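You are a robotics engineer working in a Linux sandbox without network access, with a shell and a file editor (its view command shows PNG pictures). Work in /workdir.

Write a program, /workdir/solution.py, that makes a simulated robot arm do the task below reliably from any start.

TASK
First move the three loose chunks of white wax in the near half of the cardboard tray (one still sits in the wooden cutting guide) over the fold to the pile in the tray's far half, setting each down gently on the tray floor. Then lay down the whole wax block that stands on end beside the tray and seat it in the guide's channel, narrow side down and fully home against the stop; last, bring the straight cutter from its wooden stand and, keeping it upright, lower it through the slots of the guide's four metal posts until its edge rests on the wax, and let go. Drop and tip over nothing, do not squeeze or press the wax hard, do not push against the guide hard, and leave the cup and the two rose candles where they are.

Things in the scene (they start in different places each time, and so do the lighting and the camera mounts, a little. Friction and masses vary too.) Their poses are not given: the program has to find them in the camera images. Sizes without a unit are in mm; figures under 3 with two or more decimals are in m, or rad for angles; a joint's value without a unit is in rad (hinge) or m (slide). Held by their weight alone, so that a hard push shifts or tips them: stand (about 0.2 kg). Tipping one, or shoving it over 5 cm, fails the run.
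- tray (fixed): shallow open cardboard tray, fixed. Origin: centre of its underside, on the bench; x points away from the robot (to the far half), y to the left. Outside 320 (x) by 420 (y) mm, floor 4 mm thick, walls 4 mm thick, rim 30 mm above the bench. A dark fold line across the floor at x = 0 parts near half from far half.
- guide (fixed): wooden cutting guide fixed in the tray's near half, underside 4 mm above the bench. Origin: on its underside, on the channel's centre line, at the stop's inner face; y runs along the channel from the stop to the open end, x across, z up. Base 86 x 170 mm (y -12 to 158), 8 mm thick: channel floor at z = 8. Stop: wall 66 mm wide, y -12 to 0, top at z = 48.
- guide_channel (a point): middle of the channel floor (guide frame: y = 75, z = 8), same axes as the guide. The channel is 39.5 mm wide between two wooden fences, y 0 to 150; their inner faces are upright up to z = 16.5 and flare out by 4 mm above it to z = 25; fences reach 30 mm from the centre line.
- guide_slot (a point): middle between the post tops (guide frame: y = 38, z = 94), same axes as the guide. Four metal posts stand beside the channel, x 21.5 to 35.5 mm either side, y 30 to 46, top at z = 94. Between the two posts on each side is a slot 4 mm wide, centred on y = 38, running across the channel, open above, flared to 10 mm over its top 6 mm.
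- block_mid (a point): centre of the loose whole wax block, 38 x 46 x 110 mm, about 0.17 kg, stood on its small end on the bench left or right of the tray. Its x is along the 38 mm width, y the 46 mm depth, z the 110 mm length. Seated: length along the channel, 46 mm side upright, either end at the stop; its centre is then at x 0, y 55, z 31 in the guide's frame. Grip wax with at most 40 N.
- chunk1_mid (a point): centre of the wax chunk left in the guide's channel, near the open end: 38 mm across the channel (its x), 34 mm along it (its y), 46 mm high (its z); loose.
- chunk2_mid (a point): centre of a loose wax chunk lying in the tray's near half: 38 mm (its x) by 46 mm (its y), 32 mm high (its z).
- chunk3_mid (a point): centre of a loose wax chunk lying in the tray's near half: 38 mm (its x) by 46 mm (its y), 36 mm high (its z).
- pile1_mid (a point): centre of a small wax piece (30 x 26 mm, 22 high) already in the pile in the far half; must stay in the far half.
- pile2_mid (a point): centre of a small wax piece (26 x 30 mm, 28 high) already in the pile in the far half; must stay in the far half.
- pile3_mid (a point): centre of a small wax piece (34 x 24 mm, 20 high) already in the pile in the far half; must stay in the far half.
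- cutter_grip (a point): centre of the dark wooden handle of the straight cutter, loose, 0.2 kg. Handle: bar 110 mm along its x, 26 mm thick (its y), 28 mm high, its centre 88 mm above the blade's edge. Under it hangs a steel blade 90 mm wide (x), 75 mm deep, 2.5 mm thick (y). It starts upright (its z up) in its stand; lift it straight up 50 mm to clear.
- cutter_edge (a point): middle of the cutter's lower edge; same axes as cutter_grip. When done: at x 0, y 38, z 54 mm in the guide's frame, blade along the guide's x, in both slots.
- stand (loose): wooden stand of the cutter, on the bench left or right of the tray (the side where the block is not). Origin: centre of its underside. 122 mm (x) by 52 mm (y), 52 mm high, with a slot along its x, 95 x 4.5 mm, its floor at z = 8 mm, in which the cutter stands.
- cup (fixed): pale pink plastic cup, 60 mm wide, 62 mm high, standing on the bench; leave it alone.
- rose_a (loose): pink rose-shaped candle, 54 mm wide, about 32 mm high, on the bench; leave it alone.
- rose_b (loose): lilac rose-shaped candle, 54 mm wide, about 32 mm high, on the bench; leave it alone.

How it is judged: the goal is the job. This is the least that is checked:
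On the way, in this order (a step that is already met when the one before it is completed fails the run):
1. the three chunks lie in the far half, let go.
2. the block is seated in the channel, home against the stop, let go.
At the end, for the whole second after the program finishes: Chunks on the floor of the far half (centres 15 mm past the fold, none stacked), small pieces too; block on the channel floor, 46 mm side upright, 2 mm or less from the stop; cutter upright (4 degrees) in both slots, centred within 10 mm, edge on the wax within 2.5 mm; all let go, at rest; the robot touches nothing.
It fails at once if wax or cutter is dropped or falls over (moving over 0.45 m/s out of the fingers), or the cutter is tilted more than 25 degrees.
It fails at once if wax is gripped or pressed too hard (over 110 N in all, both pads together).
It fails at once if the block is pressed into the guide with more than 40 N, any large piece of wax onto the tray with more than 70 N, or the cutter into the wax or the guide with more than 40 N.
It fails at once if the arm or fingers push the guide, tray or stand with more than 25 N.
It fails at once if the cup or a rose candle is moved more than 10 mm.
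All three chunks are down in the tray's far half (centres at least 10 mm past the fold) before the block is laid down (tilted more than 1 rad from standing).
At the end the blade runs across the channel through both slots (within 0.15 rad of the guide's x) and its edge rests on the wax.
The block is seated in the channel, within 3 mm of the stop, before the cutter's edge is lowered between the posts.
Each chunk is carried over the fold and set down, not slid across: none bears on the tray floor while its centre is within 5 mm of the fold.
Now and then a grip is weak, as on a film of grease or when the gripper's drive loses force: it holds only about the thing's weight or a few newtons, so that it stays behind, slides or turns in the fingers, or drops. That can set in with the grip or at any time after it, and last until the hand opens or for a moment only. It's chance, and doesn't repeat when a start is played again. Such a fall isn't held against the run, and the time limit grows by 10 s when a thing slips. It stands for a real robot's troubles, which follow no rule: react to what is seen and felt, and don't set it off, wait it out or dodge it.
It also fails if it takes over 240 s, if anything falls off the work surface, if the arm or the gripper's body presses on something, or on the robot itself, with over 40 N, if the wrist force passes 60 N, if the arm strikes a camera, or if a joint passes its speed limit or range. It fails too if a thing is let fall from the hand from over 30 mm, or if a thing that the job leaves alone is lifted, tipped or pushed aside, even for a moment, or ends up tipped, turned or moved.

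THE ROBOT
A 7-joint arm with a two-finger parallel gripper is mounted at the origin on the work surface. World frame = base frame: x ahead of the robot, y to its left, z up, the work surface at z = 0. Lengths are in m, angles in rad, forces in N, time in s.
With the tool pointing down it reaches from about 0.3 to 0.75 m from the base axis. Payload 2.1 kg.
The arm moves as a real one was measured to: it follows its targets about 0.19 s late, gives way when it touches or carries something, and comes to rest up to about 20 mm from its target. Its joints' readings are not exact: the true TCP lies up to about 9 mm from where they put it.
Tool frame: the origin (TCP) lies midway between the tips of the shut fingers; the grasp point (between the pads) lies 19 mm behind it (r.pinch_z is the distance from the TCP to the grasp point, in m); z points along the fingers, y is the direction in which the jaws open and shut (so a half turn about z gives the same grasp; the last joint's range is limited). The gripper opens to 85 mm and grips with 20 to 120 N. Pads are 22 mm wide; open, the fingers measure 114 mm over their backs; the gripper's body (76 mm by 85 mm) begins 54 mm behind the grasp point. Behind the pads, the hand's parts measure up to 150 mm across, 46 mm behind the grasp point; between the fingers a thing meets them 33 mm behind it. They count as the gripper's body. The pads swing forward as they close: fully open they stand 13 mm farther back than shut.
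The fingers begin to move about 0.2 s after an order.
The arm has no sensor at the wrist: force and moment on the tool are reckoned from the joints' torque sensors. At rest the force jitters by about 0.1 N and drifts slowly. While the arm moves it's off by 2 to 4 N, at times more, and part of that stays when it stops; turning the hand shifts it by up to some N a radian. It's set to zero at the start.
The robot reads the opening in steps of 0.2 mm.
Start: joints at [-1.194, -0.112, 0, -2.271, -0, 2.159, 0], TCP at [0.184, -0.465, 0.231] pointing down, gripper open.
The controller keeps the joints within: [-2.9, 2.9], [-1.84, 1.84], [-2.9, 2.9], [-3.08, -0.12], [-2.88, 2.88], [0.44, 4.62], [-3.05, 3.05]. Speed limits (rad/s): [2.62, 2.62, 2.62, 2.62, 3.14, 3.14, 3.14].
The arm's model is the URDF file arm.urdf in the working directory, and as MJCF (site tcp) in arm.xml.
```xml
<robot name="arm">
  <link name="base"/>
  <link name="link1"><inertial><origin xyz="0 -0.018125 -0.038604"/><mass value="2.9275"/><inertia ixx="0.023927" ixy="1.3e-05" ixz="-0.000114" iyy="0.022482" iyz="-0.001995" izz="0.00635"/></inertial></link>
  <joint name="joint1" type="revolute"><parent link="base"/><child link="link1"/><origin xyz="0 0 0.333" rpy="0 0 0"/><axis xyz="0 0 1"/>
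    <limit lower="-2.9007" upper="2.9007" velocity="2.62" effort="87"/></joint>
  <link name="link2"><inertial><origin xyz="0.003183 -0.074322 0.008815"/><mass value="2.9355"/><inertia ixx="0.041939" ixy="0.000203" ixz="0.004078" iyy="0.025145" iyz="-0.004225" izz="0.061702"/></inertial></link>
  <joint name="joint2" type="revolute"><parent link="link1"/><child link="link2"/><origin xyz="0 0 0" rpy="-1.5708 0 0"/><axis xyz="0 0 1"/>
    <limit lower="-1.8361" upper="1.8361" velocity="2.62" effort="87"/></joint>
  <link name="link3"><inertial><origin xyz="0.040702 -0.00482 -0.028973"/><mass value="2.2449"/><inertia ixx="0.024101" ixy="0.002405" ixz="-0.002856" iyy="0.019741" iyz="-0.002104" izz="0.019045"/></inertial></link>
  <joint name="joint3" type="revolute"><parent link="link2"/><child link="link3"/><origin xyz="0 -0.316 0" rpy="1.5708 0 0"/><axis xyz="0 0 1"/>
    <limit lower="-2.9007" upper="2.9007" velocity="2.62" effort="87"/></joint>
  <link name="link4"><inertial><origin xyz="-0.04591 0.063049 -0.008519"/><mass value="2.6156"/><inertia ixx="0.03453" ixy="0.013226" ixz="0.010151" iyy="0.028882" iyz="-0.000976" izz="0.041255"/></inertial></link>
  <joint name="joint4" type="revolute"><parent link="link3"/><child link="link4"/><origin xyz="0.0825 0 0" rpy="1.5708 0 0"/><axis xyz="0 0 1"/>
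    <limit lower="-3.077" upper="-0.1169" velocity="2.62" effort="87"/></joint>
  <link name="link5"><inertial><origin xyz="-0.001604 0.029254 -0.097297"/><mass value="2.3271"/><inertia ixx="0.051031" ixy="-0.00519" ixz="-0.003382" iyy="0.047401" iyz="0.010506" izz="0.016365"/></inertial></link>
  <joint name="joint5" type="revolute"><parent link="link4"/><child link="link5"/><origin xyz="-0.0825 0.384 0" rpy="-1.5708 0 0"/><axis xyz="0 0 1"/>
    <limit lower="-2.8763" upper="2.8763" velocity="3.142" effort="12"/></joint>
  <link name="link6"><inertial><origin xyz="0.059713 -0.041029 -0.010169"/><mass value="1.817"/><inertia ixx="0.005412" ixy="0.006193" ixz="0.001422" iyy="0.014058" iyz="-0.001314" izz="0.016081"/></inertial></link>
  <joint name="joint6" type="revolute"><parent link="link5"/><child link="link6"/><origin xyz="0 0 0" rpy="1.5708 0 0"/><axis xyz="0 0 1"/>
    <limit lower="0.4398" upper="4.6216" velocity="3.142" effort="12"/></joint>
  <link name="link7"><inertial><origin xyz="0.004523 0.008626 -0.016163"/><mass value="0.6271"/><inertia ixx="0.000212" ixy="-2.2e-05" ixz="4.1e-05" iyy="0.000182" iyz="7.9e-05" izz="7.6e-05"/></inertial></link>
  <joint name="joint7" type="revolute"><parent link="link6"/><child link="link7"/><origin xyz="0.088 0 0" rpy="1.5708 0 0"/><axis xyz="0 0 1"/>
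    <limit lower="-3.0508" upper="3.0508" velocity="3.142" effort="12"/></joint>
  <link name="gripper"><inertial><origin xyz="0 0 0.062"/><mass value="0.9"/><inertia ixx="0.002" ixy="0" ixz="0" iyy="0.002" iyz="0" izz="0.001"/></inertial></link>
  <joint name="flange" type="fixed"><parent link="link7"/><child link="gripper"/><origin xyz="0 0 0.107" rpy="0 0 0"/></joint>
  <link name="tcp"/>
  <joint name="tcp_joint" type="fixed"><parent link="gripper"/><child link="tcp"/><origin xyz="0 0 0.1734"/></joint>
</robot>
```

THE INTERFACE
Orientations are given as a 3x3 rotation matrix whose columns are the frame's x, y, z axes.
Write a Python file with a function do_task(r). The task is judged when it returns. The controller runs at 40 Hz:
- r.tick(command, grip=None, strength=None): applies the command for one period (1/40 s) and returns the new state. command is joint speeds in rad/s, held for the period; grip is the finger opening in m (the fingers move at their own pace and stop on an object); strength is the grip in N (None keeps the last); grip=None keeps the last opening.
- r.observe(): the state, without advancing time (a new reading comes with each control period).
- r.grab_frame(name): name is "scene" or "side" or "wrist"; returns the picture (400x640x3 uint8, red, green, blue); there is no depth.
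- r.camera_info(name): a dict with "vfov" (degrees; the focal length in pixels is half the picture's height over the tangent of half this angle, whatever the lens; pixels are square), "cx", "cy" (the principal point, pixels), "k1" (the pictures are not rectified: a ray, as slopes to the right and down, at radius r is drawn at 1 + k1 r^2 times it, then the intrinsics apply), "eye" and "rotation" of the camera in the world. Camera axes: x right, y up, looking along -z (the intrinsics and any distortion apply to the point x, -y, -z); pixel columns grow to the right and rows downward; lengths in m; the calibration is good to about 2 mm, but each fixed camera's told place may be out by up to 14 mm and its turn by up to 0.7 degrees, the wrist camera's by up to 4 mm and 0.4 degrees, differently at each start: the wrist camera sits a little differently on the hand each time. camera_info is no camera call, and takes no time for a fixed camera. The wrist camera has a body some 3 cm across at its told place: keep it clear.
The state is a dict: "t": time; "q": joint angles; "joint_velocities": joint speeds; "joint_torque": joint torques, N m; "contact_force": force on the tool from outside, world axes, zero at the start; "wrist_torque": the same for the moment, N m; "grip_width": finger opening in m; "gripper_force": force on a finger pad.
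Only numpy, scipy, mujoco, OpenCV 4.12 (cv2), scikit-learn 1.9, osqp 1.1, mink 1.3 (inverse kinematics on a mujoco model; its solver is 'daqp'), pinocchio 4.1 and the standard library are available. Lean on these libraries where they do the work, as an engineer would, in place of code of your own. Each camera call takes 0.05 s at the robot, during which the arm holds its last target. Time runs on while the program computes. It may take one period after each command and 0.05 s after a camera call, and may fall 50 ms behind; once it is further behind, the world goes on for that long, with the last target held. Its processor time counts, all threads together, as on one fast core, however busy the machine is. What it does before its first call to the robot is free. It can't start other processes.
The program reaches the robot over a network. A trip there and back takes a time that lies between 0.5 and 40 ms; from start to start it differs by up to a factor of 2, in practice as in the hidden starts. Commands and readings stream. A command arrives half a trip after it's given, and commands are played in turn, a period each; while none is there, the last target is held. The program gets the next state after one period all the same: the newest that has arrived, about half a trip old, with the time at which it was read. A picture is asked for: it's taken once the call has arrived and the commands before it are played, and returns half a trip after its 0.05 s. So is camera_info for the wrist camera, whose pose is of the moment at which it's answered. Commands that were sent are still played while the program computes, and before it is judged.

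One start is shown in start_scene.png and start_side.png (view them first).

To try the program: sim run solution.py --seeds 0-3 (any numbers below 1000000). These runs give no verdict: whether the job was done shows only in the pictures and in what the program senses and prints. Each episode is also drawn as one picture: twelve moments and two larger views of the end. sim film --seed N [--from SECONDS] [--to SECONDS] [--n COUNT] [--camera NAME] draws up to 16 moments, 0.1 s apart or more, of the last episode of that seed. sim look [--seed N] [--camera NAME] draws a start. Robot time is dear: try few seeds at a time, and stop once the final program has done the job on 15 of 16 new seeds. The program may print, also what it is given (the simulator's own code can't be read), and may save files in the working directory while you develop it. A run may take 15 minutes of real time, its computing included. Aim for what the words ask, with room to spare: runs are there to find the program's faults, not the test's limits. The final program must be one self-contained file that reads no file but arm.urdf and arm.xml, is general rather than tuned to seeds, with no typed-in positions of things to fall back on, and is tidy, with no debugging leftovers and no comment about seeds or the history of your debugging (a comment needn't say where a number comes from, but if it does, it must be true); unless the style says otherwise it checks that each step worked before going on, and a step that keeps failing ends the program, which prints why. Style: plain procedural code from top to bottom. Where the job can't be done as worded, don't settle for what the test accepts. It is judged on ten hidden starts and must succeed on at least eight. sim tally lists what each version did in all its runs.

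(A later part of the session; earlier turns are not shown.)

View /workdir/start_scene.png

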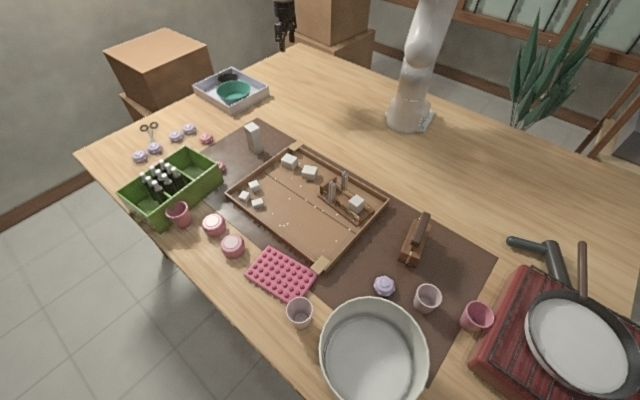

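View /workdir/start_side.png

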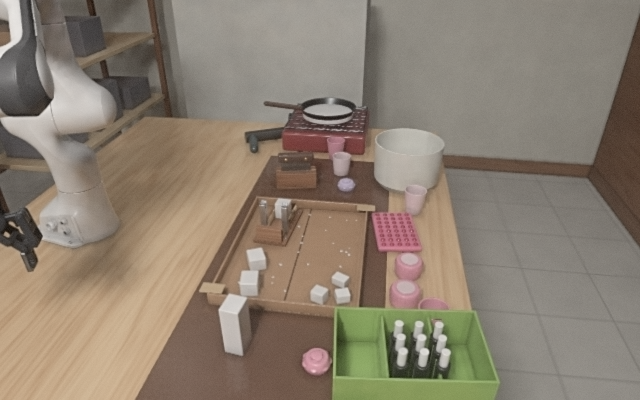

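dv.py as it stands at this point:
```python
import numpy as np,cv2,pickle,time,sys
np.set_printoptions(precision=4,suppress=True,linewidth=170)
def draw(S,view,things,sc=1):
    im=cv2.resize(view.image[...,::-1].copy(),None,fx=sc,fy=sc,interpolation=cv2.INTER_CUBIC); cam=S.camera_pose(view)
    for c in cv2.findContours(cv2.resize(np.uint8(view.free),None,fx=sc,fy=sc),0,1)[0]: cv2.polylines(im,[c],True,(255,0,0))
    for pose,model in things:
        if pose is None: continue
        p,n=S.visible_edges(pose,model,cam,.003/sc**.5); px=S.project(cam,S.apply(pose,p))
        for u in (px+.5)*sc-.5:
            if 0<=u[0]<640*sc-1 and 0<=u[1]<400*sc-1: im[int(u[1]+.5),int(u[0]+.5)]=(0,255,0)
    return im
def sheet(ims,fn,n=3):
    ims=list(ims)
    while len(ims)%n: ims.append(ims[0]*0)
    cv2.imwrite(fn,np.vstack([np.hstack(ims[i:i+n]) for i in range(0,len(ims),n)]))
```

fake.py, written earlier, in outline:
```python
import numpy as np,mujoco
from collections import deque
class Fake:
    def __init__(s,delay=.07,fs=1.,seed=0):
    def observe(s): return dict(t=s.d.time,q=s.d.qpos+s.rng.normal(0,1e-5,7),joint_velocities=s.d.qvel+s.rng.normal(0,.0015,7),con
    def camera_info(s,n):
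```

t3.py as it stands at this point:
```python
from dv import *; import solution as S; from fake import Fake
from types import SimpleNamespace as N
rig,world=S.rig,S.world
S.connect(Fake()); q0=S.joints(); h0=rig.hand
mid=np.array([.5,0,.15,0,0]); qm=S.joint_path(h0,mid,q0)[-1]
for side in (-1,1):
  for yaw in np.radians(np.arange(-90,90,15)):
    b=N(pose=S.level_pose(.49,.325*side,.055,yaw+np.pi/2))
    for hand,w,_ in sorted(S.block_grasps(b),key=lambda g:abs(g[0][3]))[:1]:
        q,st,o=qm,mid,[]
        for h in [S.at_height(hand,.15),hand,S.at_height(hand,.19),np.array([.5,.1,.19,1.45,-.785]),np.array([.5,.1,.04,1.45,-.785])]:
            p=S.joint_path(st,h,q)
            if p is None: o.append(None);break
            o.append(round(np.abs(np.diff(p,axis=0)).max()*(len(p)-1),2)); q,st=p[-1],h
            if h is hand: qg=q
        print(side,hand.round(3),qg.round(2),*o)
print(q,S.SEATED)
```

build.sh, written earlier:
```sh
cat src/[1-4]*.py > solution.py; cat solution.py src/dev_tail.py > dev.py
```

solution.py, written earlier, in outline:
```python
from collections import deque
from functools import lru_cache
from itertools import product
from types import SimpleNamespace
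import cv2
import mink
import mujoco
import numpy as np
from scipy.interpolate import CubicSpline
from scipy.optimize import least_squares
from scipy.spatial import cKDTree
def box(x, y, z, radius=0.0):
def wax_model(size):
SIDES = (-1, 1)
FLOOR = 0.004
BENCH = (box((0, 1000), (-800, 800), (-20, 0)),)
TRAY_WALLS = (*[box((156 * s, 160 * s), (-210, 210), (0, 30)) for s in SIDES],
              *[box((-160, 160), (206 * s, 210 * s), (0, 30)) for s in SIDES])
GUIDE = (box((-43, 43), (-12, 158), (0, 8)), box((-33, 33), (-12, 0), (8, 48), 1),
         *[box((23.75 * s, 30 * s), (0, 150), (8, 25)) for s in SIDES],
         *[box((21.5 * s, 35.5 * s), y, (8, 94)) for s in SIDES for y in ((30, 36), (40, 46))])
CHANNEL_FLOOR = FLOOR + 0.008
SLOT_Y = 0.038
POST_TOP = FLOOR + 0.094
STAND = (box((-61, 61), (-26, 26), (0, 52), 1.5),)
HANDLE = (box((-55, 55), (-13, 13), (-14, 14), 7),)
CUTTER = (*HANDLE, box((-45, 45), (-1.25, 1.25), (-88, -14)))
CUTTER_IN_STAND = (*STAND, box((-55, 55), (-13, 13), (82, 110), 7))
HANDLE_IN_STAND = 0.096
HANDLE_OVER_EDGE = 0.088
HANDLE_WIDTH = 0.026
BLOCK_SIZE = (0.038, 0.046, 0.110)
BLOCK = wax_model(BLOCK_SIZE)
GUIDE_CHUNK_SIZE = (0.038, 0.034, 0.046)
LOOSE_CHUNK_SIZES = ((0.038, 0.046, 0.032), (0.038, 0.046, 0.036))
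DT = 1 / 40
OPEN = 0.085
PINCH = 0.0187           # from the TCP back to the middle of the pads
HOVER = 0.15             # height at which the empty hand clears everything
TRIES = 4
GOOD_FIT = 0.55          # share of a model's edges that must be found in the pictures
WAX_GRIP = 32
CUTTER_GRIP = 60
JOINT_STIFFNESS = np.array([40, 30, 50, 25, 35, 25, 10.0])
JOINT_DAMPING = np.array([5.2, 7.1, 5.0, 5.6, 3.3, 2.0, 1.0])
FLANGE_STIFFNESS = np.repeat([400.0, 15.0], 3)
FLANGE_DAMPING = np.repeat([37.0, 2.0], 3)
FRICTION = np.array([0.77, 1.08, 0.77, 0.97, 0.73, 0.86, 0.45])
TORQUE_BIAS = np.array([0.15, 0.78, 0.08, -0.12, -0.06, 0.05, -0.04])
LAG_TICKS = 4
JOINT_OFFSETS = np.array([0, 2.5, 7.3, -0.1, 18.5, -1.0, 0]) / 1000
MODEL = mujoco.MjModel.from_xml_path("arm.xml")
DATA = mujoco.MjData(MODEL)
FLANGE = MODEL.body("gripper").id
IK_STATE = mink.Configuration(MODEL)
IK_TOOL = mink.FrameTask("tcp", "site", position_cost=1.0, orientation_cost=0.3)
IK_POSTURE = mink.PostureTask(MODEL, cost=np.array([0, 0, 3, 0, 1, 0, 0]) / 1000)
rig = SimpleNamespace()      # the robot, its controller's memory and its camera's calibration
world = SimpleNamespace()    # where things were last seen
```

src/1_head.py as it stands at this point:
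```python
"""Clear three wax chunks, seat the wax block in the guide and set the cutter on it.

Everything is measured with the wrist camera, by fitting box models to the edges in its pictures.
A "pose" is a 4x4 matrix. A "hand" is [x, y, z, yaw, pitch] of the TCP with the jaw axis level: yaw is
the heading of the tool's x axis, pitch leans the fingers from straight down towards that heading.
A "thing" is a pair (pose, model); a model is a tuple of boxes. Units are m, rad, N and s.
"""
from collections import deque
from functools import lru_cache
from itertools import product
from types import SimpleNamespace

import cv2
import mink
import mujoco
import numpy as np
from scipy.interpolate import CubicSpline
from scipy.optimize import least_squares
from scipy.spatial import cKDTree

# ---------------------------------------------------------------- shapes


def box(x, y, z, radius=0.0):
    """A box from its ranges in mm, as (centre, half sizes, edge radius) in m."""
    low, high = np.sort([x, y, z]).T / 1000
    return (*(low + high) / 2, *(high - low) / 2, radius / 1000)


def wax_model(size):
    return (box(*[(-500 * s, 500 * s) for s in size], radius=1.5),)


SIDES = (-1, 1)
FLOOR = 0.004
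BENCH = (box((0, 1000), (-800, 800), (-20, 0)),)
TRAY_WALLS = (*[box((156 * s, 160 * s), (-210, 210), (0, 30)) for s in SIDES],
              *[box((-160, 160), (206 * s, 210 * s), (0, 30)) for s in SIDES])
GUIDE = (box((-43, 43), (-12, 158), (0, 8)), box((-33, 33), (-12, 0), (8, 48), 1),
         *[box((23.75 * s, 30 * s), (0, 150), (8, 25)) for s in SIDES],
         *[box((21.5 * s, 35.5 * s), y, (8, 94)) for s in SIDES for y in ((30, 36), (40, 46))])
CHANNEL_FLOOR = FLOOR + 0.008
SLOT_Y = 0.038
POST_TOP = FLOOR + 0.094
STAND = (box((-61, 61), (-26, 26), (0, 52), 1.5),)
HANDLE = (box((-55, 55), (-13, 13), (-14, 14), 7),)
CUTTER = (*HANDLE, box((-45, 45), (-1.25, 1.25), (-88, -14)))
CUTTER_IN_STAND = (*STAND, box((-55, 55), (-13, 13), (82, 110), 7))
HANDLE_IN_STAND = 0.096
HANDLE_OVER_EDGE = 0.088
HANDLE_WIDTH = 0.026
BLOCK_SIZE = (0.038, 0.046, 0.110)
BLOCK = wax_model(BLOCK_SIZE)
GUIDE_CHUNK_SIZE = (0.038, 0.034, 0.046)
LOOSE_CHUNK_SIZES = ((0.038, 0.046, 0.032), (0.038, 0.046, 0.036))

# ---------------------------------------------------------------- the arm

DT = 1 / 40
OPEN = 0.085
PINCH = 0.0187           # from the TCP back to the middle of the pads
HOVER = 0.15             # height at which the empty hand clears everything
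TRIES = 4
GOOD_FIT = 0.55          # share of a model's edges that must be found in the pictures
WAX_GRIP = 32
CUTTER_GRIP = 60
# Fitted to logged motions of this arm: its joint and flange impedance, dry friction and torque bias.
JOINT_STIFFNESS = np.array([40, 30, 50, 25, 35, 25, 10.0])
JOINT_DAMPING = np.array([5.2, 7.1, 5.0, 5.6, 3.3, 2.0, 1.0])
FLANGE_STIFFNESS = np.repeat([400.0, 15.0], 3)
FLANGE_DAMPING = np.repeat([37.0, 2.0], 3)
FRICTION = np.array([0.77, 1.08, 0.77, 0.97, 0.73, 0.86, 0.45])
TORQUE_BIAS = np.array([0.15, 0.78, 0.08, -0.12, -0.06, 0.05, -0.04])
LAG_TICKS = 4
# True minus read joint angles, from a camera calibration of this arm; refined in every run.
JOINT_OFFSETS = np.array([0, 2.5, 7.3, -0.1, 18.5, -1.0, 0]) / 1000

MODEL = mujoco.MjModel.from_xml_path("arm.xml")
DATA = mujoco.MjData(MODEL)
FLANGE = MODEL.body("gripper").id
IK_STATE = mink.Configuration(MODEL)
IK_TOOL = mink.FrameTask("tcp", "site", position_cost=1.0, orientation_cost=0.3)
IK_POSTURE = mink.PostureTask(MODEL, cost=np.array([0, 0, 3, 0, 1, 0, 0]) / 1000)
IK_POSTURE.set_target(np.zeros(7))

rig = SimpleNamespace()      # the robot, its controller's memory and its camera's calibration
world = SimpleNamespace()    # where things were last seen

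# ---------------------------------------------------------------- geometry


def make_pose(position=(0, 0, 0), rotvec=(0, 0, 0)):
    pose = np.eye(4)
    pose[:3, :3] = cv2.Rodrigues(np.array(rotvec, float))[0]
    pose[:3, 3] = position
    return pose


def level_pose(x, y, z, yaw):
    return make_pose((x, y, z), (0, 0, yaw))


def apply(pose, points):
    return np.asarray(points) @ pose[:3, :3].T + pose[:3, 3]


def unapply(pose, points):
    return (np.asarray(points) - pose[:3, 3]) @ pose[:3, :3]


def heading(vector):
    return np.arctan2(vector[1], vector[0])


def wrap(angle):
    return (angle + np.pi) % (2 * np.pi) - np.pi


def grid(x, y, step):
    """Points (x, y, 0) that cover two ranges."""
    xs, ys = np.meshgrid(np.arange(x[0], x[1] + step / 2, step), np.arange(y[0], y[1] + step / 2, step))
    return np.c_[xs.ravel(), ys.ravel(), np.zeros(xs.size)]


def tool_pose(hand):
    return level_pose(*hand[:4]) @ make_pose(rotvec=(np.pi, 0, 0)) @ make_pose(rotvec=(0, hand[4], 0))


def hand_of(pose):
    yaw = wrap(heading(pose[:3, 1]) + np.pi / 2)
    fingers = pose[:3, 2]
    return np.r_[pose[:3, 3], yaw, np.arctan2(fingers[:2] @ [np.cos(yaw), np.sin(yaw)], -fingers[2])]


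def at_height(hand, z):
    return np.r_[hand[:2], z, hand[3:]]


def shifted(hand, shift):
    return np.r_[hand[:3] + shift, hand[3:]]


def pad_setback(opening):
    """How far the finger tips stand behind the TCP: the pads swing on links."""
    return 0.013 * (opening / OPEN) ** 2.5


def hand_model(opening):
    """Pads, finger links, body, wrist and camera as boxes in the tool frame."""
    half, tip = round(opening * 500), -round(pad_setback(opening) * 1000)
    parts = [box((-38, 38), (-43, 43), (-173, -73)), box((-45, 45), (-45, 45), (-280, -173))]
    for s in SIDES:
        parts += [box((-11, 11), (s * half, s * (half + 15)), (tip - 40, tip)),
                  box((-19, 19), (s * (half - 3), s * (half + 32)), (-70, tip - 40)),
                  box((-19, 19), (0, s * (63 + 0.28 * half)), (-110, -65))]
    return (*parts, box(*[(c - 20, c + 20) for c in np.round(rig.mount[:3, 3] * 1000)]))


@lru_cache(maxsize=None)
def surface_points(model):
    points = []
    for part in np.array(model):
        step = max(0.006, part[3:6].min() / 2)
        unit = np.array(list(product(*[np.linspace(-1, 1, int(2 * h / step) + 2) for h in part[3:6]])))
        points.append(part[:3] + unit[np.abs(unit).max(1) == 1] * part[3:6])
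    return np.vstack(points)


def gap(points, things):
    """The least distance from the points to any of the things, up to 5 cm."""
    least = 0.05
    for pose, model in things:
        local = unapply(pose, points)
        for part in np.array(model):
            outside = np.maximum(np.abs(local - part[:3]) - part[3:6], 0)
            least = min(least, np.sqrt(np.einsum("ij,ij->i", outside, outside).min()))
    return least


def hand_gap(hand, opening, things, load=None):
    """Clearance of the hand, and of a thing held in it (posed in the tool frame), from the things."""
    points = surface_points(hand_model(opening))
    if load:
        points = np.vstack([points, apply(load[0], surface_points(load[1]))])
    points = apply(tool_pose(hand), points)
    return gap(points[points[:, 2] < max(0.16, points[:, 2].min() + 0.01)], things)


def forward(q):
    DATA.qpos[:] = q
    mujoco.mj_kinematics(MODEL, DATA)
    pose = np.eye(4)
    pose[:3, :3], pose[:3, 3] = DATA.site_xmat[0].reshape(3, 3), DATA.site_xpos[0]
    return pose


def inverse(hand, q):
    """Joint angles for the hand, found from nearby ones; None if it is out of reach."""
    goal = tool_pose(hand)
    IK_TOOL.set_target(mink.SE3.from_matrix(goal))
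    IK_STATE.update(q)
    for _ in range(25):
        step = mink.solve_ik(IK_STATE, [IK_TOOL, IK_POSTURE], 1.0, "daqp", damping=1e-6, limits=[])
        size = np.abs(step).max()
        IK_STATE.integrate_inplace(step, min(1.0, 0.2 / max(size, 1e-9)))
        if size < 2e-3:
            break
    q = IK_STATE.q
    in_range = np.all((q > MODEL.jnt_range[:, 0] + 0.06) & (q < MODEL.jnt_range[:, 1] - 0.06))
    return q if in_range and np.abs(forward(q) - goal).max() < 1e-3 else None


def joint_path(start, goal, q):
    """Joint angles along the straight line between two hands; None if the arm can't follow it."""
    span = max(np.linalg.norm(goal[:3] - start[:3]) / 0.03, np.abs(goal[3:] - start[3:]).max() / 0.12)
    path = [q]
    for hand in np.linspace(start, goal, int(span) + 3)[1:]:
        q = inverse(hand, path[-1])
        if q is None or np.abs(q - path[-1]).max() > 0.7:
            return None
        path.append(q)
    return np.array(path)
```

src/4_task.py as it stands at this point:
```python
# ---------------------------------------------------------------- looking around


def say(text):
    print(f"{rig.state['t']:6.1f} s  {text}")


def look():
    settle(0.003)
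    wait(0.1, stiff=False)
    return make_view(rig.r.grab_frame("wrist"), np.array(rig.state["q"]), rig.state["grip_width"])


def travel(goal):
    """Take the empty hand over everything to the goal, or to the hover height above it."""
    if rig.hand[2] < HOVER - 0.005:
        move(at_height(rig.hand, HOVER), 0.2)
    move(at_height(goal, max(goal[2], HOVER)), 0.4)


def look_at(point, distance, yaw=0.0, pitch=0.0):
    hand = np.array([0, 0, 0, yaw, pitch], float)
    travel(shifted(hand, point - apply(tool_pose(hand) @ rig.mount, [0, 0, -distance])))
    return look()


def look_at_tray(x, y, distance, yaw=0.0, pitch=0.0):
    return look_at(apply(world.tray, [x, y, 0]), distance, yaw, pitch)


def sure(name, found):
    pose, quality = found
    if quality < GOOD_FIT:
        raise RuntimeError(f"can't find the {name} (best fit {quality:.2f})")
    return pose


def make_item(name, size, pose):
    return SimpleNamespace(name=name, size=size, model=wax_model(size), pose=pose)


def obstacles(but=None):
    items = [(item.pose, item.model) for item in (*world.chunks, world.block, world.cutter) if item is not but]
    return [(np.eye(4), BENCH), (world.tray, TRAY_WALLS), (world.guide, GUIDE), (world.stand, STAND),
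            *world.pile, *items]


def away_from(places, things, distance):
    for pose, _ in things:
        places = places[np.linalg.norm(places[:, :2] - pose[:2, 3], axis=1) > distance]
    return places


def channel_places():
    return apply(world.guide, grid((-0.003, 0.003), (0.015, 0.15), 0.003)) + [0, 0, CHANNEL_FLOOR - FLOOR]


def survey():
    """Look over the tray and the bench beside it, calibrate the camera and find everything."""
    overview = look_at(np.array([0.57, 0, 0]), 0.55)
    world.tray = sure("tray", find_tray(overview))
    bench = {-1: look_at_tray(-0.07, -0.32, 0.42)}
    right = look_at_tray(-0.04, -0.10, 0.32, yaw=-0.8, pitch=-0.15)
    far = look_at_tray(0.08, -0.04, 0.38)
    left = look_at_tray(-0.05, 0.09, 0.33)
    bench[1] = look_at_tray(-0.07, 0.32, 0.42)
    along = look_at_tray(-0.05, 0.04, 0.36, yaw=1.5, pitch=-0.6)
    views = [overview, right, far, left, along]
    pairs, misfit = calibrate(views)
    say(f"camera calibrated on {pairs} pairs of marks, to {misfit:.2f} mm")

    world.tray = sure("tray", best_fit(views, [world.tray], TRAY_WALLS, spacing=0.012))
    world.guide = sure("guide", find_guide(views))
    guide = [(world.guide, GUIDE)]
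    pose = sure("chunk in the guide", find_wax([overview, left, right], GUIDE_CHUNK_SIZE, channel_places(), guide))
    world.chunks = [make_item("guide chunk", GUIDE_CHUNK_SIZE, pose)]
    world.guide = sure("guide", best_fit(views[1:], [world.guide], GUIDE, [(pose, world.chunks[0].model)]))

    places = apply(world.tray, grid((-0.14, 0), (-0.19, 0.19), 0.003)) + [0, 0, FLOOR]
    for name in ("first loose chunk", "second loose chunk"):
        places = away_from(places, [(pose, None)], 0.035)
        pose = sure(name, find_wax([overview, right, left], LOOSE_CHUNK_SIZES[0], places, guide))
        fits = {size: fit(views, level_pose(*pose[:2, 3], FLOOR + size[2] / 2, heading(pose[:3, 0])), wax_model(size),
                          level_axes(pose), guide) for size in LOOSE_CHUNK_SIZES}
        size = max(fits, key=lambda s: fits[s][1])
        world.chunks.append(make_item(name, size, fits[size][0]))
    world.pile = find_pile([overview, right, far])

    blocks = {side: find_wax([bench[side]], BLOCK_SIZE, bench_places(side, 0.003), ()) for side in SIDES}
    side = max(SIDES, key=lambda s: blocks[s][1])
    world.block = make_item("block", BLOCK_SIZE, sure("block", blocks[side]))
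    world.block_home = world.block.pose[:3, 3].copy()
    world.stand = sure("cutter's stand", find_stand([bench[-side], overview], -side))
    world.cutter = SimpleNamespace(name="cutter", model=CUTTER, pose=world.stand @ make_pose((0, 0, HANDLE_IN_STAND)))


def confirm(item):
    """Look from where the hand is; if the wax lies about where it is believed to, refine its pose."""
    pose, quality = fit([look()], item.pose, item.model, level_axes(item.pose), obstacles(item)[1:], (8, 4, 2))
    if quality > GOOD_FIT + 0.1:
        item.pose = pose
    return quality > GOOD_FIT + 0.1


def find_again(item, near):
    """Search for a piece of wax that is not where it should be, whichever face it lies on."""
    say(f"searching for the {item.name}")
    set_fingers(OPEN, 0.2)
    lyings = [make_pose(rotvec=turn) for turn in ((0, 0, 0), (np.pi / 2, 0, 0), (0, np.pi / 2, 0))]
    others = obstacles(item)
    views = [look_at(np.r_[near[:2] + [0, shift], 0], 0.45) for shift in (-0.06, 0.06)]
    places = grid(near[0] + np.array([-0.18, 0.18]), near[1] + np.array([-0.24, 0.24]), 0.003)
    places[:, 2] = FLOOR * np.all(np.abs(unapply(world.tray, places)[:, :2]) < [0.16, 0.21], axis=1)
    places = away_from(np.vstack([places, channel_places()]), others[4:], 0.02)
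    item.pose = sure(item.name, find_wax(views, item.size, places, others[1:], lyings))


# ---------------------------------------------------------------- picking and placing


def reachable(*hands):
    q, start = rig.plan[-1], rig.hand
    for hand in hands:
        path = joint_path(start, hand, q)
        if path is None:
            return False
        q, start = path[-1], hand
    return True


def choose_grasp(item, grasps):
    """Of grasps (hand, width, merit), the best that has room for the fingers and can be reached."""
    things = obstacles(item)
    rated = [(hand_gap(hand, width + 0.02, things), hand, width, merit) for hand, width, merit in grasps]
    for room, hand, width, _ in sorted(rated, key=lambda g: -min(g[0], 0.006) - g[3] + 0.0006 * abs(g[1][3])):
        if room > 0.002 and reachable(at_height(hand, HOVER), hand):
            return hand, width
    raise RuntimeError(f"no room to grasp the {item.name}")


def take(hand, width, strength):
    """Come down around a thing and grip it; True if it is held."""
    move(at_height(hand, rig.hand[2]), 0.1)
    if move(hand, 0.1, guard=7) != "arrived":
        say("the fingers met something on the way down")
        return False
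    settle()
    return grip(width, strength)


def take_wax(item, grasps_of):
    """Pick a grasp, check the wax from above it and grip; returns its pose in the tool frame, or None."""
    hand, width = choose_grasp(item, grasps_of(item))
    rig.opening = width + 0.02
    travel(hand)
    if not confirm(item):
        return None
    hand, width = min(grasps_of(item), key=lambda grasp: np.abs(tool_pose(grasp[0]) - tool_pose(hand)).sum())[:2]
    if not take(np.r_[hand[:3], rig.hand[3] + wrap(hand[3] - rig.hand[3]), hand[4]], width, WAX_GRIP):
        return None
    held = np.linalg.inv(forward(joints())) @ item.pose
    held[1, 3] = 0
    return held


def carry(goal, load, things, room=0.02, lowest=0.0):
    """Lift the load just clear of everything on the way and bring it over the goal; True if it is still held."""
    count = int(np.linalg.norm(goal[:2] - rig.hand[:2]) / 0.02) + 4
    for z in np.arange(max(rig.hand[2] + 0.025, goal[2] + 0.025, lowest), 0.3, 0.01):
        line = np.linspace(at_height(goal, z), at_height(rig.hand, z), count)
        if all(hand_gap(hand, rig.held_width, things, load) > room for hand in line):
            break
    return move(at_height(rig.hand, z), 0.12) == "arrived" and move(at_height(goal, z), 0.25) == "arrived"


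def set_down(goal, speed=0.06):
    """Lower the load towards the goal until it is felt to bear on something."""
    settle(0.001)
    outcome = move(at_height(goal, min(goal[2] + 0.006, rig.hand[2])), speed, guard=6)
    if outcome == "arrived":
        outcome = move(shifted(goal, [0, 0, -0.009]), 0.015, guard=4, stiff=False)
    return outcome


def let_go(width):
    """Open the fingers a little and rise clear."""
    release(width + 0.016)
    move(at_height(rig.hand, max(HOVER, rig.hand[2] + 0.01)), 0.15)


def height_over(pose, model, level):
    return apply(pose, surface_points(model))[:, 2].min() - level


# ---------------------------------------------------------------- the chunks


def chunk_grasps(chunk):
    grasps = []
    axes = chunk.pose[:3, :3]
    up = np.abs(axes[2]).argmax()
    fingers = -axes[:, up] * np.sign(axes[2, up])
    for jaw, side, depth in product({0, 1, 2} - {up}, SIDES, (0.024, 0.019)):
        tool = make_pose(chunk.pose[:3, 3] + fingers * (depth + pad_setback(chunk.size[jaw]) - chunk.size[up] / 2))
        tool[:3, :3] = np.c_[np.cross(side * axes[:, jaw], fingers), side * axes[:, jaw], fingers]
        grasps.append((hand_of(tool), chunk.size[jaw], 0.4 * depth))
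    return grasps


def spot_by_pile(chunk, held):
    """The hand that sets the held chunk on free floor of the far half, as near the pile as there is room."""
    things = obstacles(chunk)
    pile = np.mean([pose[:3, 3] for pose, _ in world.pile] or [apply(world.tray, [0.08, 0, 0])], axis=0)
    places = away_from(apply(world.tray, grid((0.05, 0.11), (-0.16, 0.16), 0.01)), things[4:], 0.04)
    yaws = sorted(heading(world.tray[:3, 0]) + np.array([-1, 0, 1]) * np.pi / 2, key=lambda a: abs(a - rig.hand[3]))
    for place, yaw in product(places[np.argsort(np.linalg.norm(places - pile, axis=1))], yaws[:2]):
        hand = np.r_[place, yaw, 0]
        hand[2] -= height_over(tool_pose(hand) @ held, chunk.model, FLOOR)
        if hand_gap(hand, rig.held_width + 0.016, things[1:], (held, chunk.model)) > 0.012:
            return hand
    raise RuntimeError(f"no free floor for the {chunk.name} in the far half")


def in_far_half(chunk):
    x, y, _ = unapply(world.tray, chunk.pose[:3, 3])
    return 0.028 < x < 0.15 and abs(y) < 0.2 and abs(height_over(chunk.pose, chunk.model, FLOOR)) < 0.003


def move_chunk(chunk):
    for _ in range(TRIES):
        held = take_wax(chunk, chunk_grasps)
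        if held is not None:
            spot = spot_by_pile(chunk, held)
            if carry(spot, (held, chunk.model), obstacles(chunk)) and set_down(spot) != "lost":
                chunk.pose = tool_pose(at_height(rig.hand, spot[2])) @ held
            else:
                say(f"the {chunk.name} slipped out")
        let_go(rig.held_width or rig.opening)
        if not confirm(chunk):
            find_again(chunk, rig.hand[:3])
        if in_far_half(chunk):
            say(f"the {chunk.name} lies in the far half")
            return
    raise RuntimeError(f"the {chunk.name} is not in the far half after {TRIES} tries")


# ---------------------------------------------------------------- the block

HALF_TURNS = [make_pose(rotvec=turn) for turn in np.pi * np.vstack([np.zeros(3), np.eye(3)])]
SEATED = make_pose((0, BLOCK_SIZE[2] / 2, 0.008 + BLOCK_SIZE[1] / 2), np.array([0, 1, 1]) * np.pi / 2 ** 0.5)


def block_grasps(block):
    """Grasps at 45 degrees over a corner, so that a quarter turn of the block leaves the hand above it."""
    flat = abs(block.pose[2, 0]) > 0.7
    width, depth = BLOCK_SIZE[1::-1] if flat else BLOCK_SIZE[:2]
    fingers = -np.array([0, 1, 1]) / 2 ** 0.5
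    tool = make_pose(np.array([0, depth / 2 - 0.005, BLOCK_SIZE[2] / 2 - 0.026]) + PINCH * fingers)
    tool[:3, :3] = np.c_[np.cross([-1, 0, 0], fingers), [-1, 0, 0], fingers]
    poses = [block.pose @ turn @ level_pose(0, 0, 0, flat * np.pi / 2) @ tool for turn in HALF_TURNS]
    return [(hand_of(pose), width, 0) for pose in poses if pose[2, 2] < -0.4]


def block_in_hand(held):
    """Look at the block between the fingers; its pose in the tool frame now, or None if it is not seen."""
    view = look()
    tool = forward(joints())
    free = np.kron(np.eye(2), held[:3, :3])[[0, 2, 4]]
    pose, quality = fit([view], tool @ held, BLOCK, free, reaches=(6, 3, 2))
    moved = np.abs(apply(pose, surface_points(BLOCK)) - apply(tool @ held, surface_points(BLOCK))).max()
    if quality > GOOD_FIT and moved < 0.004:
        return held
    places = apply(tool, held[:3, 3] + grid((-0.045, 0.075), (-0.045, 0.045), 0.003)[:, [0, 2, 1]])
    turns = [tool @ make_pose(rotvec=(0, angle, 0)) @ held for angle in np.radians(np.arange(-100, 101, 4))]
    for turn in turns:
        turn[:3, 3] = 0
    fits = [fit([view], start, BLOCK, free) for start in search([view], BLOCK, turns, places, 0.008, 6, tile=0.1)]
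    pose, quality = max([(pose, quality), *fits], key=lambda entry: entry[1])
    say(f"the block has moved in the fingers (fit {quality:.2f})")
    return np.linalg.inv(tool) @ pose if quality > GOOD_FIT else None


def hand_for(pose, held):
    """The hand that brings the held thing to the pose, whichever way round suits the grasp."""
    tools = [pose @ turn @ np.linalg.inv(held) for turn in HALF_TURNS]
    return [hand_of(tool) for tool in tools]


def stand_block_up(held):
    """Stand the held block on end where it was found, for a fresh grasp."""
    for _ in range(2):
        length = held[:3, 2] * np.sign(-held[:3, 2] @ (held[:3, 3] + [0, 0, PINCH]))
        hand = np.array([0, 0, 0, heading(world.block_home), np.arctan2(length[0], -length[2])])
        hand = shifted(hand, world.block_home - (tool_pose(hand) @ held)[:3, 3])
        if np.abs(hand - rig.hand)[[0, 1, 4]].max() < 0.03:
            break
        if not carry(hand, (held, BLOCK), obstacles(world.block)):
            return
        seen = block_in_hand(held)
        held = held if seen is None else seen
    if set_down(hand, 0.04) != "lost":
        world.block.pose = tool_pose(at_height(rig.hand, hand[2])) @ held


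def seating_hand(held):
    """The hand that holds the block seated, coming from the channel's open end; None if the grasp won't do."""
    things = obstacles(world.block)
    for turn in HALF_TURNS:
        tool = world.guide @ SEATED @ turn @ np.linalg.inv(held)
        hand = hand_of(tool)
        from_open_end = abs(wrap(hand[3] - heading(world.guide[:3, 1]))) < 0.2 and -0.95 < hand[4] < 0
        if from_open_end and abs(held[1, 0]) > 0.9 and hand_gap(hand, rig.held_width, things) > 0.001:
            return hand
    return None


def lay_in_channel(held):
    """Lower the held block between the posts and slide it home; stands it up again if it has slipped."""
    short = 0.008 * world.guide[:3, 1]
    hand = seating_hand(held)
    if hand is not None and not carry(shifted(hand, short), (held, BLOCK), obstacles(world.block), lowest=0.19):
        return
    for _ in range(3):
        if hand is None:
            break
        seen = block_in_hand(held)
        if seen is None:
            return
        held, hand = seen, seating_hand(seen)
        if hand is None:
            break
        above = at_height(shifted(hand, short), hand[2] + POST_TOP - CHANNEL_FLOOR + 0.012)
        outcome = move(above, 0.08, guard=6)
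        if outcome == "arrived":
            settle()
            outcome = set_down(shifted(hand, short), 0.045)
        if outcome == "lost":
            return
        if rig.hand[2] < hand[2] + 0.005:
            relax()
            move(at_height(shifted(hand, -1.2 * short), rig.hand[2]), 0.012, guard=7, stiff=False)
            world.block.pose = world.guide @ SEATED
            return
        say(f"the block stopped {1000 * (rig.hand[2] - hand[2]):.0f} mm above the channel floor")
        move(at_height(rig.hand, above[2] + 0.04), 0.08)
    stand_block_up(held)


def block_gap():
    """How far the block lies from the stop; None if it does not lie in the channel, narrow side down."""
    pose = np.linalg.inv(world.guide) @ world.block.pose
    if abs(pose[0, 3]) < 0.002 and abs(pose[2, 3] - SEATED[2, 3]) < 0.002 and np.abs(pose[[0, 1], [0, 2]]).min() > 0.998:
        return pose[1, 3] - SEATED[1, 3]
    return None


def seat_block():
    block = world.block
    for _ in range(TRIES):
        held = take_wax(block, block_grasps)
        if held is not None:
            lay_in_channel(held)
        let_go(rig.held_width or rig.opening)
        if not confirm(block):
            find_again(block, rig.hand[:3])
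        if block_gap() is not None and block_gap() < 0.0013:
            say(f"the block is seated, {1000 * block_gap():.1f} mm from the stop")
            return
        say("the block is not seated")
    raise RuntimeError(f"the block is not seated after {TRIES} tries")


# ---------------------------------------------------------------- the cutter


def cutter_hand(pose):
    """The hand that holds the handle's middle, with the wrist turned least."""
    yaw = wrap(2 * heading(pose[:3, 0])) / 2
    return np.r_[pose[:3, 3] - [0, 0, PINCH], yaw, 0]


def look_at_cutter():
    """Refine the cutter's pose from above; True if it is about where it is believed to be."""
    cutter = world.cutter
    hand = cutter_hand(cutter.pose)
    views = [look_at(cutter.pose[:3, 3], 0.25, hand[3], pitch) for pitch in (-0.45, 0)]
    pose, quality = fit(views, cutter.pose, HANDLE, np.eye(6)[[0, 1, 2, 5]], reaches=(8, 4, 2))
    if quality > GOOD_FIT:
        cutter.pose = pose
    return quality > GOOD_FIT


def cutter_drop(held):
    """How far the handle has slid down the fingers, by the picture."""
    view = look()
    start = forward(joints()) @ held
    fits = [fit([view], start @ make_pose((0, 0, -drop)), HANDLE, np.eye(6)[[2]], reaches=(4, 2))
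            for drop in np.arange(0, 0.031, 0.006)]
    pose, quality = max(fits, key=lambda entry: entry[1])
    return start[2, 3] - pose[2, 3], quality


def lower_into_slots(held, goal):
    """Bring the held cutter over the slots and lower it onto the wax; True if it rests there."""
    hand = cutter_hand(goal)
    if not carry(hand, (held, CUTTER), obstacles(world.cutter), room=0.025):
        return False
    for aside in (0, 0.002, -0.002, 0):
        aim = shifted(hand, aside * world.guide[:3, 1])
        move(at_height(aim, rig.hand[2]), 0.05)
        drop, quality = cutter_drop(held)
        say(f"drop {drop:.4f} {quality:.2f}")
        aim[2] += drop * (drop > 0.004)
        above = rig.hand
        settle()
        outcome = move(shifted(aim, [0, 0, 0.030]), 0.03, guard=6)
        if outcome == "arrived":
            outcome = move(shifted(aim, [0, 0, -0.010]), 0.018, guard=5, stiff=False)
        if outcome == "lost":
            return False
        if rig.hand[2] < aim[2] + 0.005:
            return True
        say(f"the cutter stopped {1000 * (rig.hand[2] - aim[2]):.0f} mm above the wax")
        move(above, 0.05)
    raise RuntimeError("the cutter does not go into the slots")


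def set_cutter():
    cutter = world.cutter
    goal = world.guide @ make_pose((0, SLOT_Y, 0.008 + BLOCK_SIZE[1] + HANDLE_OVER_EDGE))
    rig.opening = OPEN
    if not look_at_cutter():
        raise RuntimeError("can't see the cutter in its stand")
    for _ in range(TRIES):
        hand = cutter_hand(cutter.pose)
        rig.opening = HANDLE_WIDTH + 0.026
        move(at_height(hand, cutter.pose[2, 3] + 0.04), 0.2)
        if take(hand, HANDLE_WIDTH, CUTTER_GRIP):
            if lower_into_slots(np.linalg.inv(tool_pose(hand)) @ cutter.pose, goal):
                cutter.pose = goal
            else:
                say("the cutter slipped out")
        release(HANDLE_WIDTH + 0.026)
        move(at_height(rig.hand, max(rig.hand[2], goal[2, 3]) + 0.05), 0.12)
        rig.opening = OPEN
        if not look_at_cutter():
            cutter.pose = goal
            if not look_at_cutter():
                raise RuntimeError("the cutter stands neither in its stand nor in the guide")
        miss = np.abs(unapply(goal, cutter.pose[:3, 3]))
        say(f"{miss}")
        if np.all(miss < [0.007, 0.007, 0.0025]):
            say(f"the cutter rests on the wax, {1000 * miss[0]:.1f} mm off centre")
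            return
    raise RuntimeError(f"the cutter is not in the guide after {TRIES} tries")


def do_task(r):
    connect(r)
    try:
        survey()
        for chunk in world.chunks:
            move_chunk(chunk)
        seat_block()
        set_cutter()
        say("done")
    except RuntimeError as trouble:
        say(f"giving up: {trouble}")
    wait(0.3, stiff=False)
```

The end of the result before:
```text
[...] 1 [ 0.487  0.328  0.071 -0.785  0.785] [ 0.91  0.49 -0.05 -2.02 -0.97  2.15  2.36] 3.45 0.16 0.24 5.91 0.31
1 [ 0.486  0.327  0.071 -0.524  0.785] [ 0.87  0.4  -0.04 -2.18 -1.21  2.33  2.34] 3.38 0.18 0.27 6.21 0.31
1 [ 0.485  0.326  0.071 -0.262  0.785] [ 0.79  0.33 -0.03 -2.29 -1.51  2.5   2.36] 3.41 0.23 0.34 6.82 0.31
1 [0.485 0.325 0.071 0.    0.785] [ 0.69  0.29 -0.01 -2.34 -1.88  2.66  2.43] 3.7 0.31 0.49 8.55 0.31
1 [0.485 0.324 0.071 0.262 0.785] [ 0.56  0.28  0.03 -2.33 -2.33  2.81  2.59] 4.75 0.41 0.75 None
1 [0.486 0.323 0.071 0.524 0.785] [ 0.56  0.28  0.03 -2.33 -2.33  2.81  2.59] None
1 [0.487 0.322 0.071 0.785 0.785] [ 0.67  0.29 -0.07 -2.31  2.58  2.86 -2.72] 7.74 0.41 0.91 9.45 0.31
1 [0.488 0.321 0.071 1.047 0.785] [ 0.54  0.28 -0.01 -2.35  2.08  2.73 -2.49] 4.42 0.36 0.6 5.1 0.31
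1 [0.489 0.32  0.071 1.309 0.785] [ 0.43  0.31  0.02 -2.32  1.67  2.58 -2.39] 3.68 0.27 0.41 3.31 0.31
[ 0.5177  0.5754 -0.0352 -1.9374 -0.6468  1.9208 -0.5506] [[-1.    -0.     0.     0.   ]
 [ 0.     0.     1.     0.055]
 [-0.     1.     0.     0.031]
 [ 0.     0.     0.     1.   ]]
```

```bash
cd /workdir; python - <<'E'
s=open('src/1_head.py').read()
a=s.index("def joint_path")
s=s[:a]+'''def line_path(start, goal, q):
    """Joint angles along the straight line between two hands; None if the arm can't follow it."""
    path = [q]
    for hand in np.linspace(start, goal, int(np.linalg.norm(goal[:3] - start[:3]) / 0.025) + 3)[1:]:
        q = inverse(hand, path[-1])
        if q is None or np.abs(q - path[-1]).max() > 0.4:
            return None
        path.append(q)
    return np.array(path)


def posture(hand):
    """Joint angles for the hand with the wrist twisted least; None if it is out of reach."""
    bearing = heading(hand)
    wrists = [(0, 2.2), (0, 3.6), (1.2, 2.4), (-1.2, 2.4)][:4 if hand[4] > 0.3 else 1]
    found = [inverse(hand, np.array([bearing, 0.2, 0, -2.2, q5, q6, bearing - hand[3] - q5])) for q5, q6 in wrists]
    return min([q for q in found if q is not None], key=lambda q: abs(q[4]) + abs(q[2]), default=None)


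def swing_path(start, end):
    """A path straight in the joints, with the shoulder corrected so that the TCP's height changes evenly."""
    path = np.linspace(start, end, 21)
    for q, z in zip(path, np.linspace(forward(start)[2, 3], forward(end)[2, 3], len(path))):
        position = forward(q)[:3, 3]
        q[1] += (position[2] - z) / (position[:2] @ [np.cos(q[0]), np.sin(q[0])])
    return path


'''
s=s.replace('''def hand_gap(hand, opening, things, load=None):''','''def hand_gap(tool, opening, things, load=None):''').replace("apply(tool_pose(hand), points)\n    return gap","apply(tool, points)\n    return gap")
open('src/1_head.py','w').write(s)

s=open('src/2_motion.py').read()
a=s.index("def move(");b=s.index("    ramp = ")
s=s[:a]+'''def move(goal, speed, guard=None, stiff=True):
    """Move the hand in a straight line; returns what follow() does."""
    return follow(line_path(rig.hand, goal, rig.plan[-1]), goal, speed, guard, stiff)


def swing(goal, speed):
    """Move the hand to a goal that is far away or differently turned; returns what follow() does."""
    end = posture(goal)
    return follow(None if end is None else swing_path(rig.plan[-1], end), goal, speed)


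def follow(path, goal, speed, guard=None, stiff=True):
    """Run along a joint path.

    Returns "arrived", "touched" if the force against the motion grew by the guard, or "lost" if the
    thing in the hand is gone.
    """
    if path is None:
        raise RuntimeError(f"the arm can't reach {np.round(goal, 3)}")
    shift = goal[:3] - rig.hand[:3]
    direction = shift / (np.linalg.norm(shift) + 1e-9)
    cruise = max(np.linalg.norm(shift) / speed, np.abs(np.diff(path, axis=0)).max() * (len(path) - 1) / 1.3, 0.15)
'''+s[b:]
open('src/2_motion.py','w').write(s)

s=open('src/4_task.py').read()
s=s.replace("    move(at_height(goal, max(goal[2], HOVER)), 0.4)","    swing(at_height(goal, max(goal[2], HOVER)), 0.4)")
a=s.index("def reachable");b=s.index("def choose_grasp")
s=s[:a]+'''def reachable(hand):
    """Can the arm come straight down to the hand from the hover height?"""
    q = posture(at_height(hand, HOVER))
    return q is not None and line_path(at_height(hand, HOVER), hand, q) is not None


'''+s[b:]
s=s.replace("reachable(at_height(hand, HOVER), hand)","reachable(hand)")
s=s.replace("hand_gap(hand, width + 0.02","hand_gap(tool_pose(hand), width + 0.02").replace("hand_gap(hand, rig.held_width + 0.016","hand_gap(tool_pose(hand), rig.held_width + 0.016").replace("hand_gap(hand, rig.held_width, things) > 0.001","hand_gap(tool, rig.held_width, things) > 0.001")
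a=s.index("    count = int(np.linalg.norm(goal[:2]");b=s.index("def set_down")
s=s[:a]+'''    for z in np.arange(max(rig.hand[2] + 0.025, goal[2] + 0.025, lowest), 0.3, 0.01):
        start, end = inverse(at_height(rig.hand, z), rig.plan[-1]), posture(at_height(goal, z))
        if start is None or end is None:
            continue
        if all(hand_gap(forward(q), rig.held_width, things, load) > room for q in swing_path(start, end)[::-1]):
            return move(at_height(rig.hand, z), 0.12) == "arrived" and swing(at_height(goal, z), 0.25) == "arrived"
    raise RuntimeError(f"no clear way to {np.round(goal[:3], 3)}")


'''+s[b:]
a=s.index("def hand_for");b=s.index("def stand_block_up"); s=s[:a]+s[b:]
open('src/4_task.py','w').write(s)
E
sh build.sh; cat > t3.py <<'E'
from dv import *; import solution as S; from fake import Fake
from types import SimpleNamespace as N
rig,world=S.rig,S.world
S.connect(Fake())
qp=S.posture(np.array([.5,.1,.19,1.45,-.785]))
for side in (-1,1):
  for yaw in np.radians(np.arange(-90,90,10)):
    b=N(pose=S.level_pose(.49,.325*side,.055,yaw+np.pi/2))
    for hand,w,_ in sorted(S.block_grasps(b),key=lambda g:abs(g[0][3]))[:1]:
        t=time.time(); q=S.posture(S.at_height(hand,.15)); t=time.time()-t
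        p=S.line_path(S.at_height(hand,.15),hand,q); p2=None if p is None else S.line_path(hand,S.at_height(hand,.2),p[-1])
        if p2 is None: print(side,hand,q,'FAIL',p is None); continue
        sw=S.swing_path(p2[-1],qp); P=np.array([S.forward(x)[:3,3] for x in sw])
        print(side,hand[3].round(2),q.round(2),p[-1].round(2),np.abs(p2[-1]-p2[0]).max().round(2),np.abs(sw[-1]-sw[0]).max().round(2),P[:,2].min().round(3),P[10].round(2),round(t,3))
E
python t3.py
```

```text
-1 -1.57 [-0.34  0.18 -0.02 -2.28 -1.2   2.36  2.16] [-0.33  0.36 -0.04 -2.24 -1.34  2.41  2.35] 0.31 2.73 0.19 [ 0.55 -0.12  0.2 ] 0.008
-1 -1.4 [-0.4   0.13 -0.01 -2.35 -1.37  2.5   2.13] [-0.39  0.32 -0.03 -2.3  -1.56  2.52  2.37] 0.38 2.68 0.19 [ 0.55 -0.14  0.2 ] 0.011
-1 -1.22 [-0.48  0.1  -0.01 -2.4  -1.56  2.65  2.13] [-0.46  0.3  -0.02 -2.34 -1.8   2.63  2.41] 0.47 2.64 0.19 [ 0.56 -0.15  0.2 ] 0.012
-1 -1.05 [-0.2   0.31  0.   -2.38  1.37  3.72 -0.65] [-0.2   0.51 -0.03 -2.42  1.    3.79 -0.23] 0.76 2.27 0.19 [0.66 0.13 0.2 ] 0.005
-1 -0.87 [-0.26  0.23 -0.03 -2.56  0.9   3.66 -0.39] [-0.32  0.47 -0.03 -2.55  0.59  3.81 -0.08] 0.73 1.92 0.19 [0.62 0.1  0.2 ] 0.011
-1 -0.7 [-0.44  0.18 -0.01 -2.66  0.36  3.64 -0.14] [-0.48  0.45 -0.01 -2.61  0.23  3.84 -0.02] 0.42 1.82 0.19 [0.59 0.03 0.2 ] 0.013
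-1 -0.52 [-0.67  0.17  0.01 -2.68 -0.2   3.64  0.08] [-0.65  0.44  0.01 -2.62 -0.12  3.85  0.01] 0.43 1.81 0.19 [ 0.58 -0.09  0.2 ] 0.005
-1 -0.35 [-0.87  0.21  0.03 -2.6  -0.75  3.65  0.31] [-0.81  0.46  0.02 -2.57 -0.48  3.82  0.06] 0.67 1.87 0.19 [ 0.61 -0.17  0.2 ] 0.012
-1 -0.17 [-0.97  0.29  0.01 -2.43 -1.25  3.69  0.58] [-0.95  0.5   0.03 -2.47 -0.88  3.79  0.18] 0.78 1.99 0.19 [ 0.64 -0.2   0.2 ] 0.008
-1 0.0 [-0.67  0.09  0.01 -2.41  1.62  2.69 -2.14] [-0.69  0.29  0.01 -2.34  1.88  2.66 -2.43] 0.5 2.05 0.19 [0.54 0.03 0.2 ] 0.007
-1 0.17 [-0.75  0.12  0.01 -2.37  1.42  2.54 -2.13] [-0.76  0.31  0.03 -2.32  1.62  2.56 -2.38] 0.41 1.89 0.19 [0.52 0.   0.2 ] 0.007
-1 0.35 [-0.82  0.17  0.02 -2.3   1.25  2.4  -2.15] [-0.82  0.35  0.04 -2.26  1.4   2.44 -2.35] 0.33 1.76 0.19 [ 0.51 -0.02  0.2 ] 0.006
-1 0.52 [-0.86  0.23  0.02 -2.21  1.1   2.26 -2.18] [-0.87  0.4   0.04 -2.18  1.21  2.33 -2.34] 0.27 1.64 0.19 [ 0.5  -0.04  0.2 ] 0.005
-1 0.7 [-0.9   0.3   0.03 -2.09  0.97  2.12 -2.22] [-0.9   0.46  0.04 -2.07  1.04  2.21 -2.35] 0.24 1.53 0.19 [ 0.5  -0.06  0.2 ] 0.007
-1 0.87 [-0.91  0.38  0.03 -1.97  0.85  1.99 -2.26] [-0.91  0.52  0.04 -1.96  0.9   2.09 -2.37] 0.23 1.49 0.19 [ 0.5  -0.07  0.2 ] 0.007
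-1 1.05 [-0.91  0.46  0.03 -1.83  0.75  1.86 -2.31] [-0.91  0.6   0.04 -1.82  0.77  1.96 -2.4 ] 0.21 1.55 0.19 [ 0.5  -0.08  0.2 ] 0.006
-1 1.22 [-0.9   0.55  0.03 -1.68  0.65  1.72 -2.36] [-0.9   0.67  0.04 -1.68  0.66  1.83 -2.44] 0.19 1.62 0.19 [ 0.5  -0.09  0.2 ] 0.007
-1 1.4 [-0.88  0.64  0.03 -1.52  0.57  1.59 -2.43] [-0.88  0.76  0.04 -1.52  0.57  1.71 -2.49] 0.19 1.68 0.19 [ 0.51 -0.1   0.2 ] 0.007
1 -1.57 [ 0.85  0.73 -0.03 -1.35 -0.49  1.46  2.5 ] [ 0.85  0.84 -0.03 -1.36 -0.48  1.58  2.55] 0.2 3.16 0.19 [0.51 0.21 0.2 ] 0.007
1 -1.4 [ 0.88  0.64 -0.03 -1.52 -0.57  1.59  2.43] [ 0.88  0.76 -0.04 -1.52 -0.57  1.71  2.49] 0.19 3.08 0.19 [0.51 0.21 0.2 ] 0.006
1 -1.22 [ 0.9   0.55 -0.03 -1.68 -0.65  1.72  2.36] [ 0.9   0.67 -0.04 -1.68 -0.66  1.83  2.44] 0.19 3.01 0.19 [0.51 0.21 0.2 ] 0.011
1 -1.05 [ 0.91  0.46 -0.03 -1.83 -0.75  1.86  2.31] [ 0.91  0.6  -0.04 -1.82 -0.77  1.96  2.4 ] 0.21 2.95 0.19 [0.51 0.21 0.2 ] 0.009
1 -0.87 [ 0.91  0.38 -0.03 -1.97 -0.85  1.99  2.26] [ 0.91  0.52 -0.04 -1.96 -0.9   2.09  2.37] 0.23 2.89 0.19 [0.51 0.21 0.2 ] 0.005
1 -0.7 [ 0.9   0.3  -0.03 -2.09 -0.97  2.12  2.22] [ 0.9   0.46 -0.04 -2.07 -1.04  2.21  2.35] 0.24 2.83 0.19 [0.51 0.21 0.2 ] 0.01
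1 -0.52 [ 0.86  0.23 -0.02 -2.21 -1.1   2.26  2.18] [ 0.87  0.4  -0.04 -2.18 -1.21  2.33  2.34] 0.27 2.77 0.19 [0.52 0.2  0.2 ] 0.005
1 -0.35 [ 0.82  0.17 -0.02 -2.3  -1.25  2.4   2.15] [ 0.82  0.35 -0.04 -2.26 -1.4   2.44  2.35] 0.33 2.72 0.19 [0.53 0.2  0.2 ] 0.008
1 -0.17 [ 0.75  0.12 -0.01 -2.37 -1.42  2.54  2.13] [ 0.76  0.31 -0.03 -2.32 -1.62  2.56  2.38] 0.41 2.67 0.19 [0.54 0.19 0.2 ] 0.011
1 0.0 [ 0.67  0.09 -0.01 -2.41 -1.62  2.69  2.14] [ 0.69  0.29 -0.01 -2.34 -1.88  2.66  2.43] 0.5 2.63 0.19 [0.56 0.19 0.2 ] 0.01
1 0.17 [ 0.97  0.29 -0.01 -2.43  1.25  3.69 -0.58] [ 0.95  0.5  -0.03 -2.47  0.88  3.79 -0.18] 0.78 2.19 0.19 [0.47 0.46 0.2 ] 0.005
1 0.35 [ 0.87  0.21 -0.03 -2.6   0.75  3.65 -0.31] [ 0.81  0.46 -0.02 -2.57  0.48  3.82 -0.06] 0.67 1.87 0.19 [0.46 0.41 0.2 ] 0.007
1 0.52 [ 0.67  0.17 -0.01 -2.68  0.2   3.64 -0.08] [ 0.65  0.44 -0.01 -2.62  0.12  3.85 -0.01] 0.43 1.81 0.19 [0.49 0.32 0.2 ] 0.009
1 0.7 [ 0.44  0.18  0.01 -2.66 -0.36  3.64  0.14] [ 0.48  0.45  0.01 -2.61 -0.23  3.84  0.02] 0.42 1.82 0.19 [0.56 0.22 0.2 ] 0.007
1 0.87 [ 0.26  0.23  0.03 -2.56 -0.9   3.66  0.39] [ 0.32  0.47  0.03 -2.55 -0.59  3.81  0.08] 0.73 1.9 0.19 [0.62 0.19 0.2 ] 0.007
1 1.05 [ 0.2   0.31 -0.   -2.38 -1.37  3.72  0.65] [ 0.2   0.51  0.03 -2.42 -1.    3.79  0.23] 0.76 2.03 0.19 [0.66 0.2  0.2 ] 0.006
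1 1.22 [ 0.48  0.1   0.01 -2.4   1.56  2.65 -2.13] [ 0.46  0.3   0.02 -2.34  1.8   2.63 -2.41] 0.47 2.0 0.19 [0.43 0.31 0.2 ] 0.007
1 1.4 [ 0.4   0.13  0.01 -2.35  1.37  2.5  -2.13] [ 0.39  0.32  0.03 -2.3   1.56  2.52 -2.37] 0.38 1.85 0.19 [0.44 0.28 0.2 ] 0.007
```

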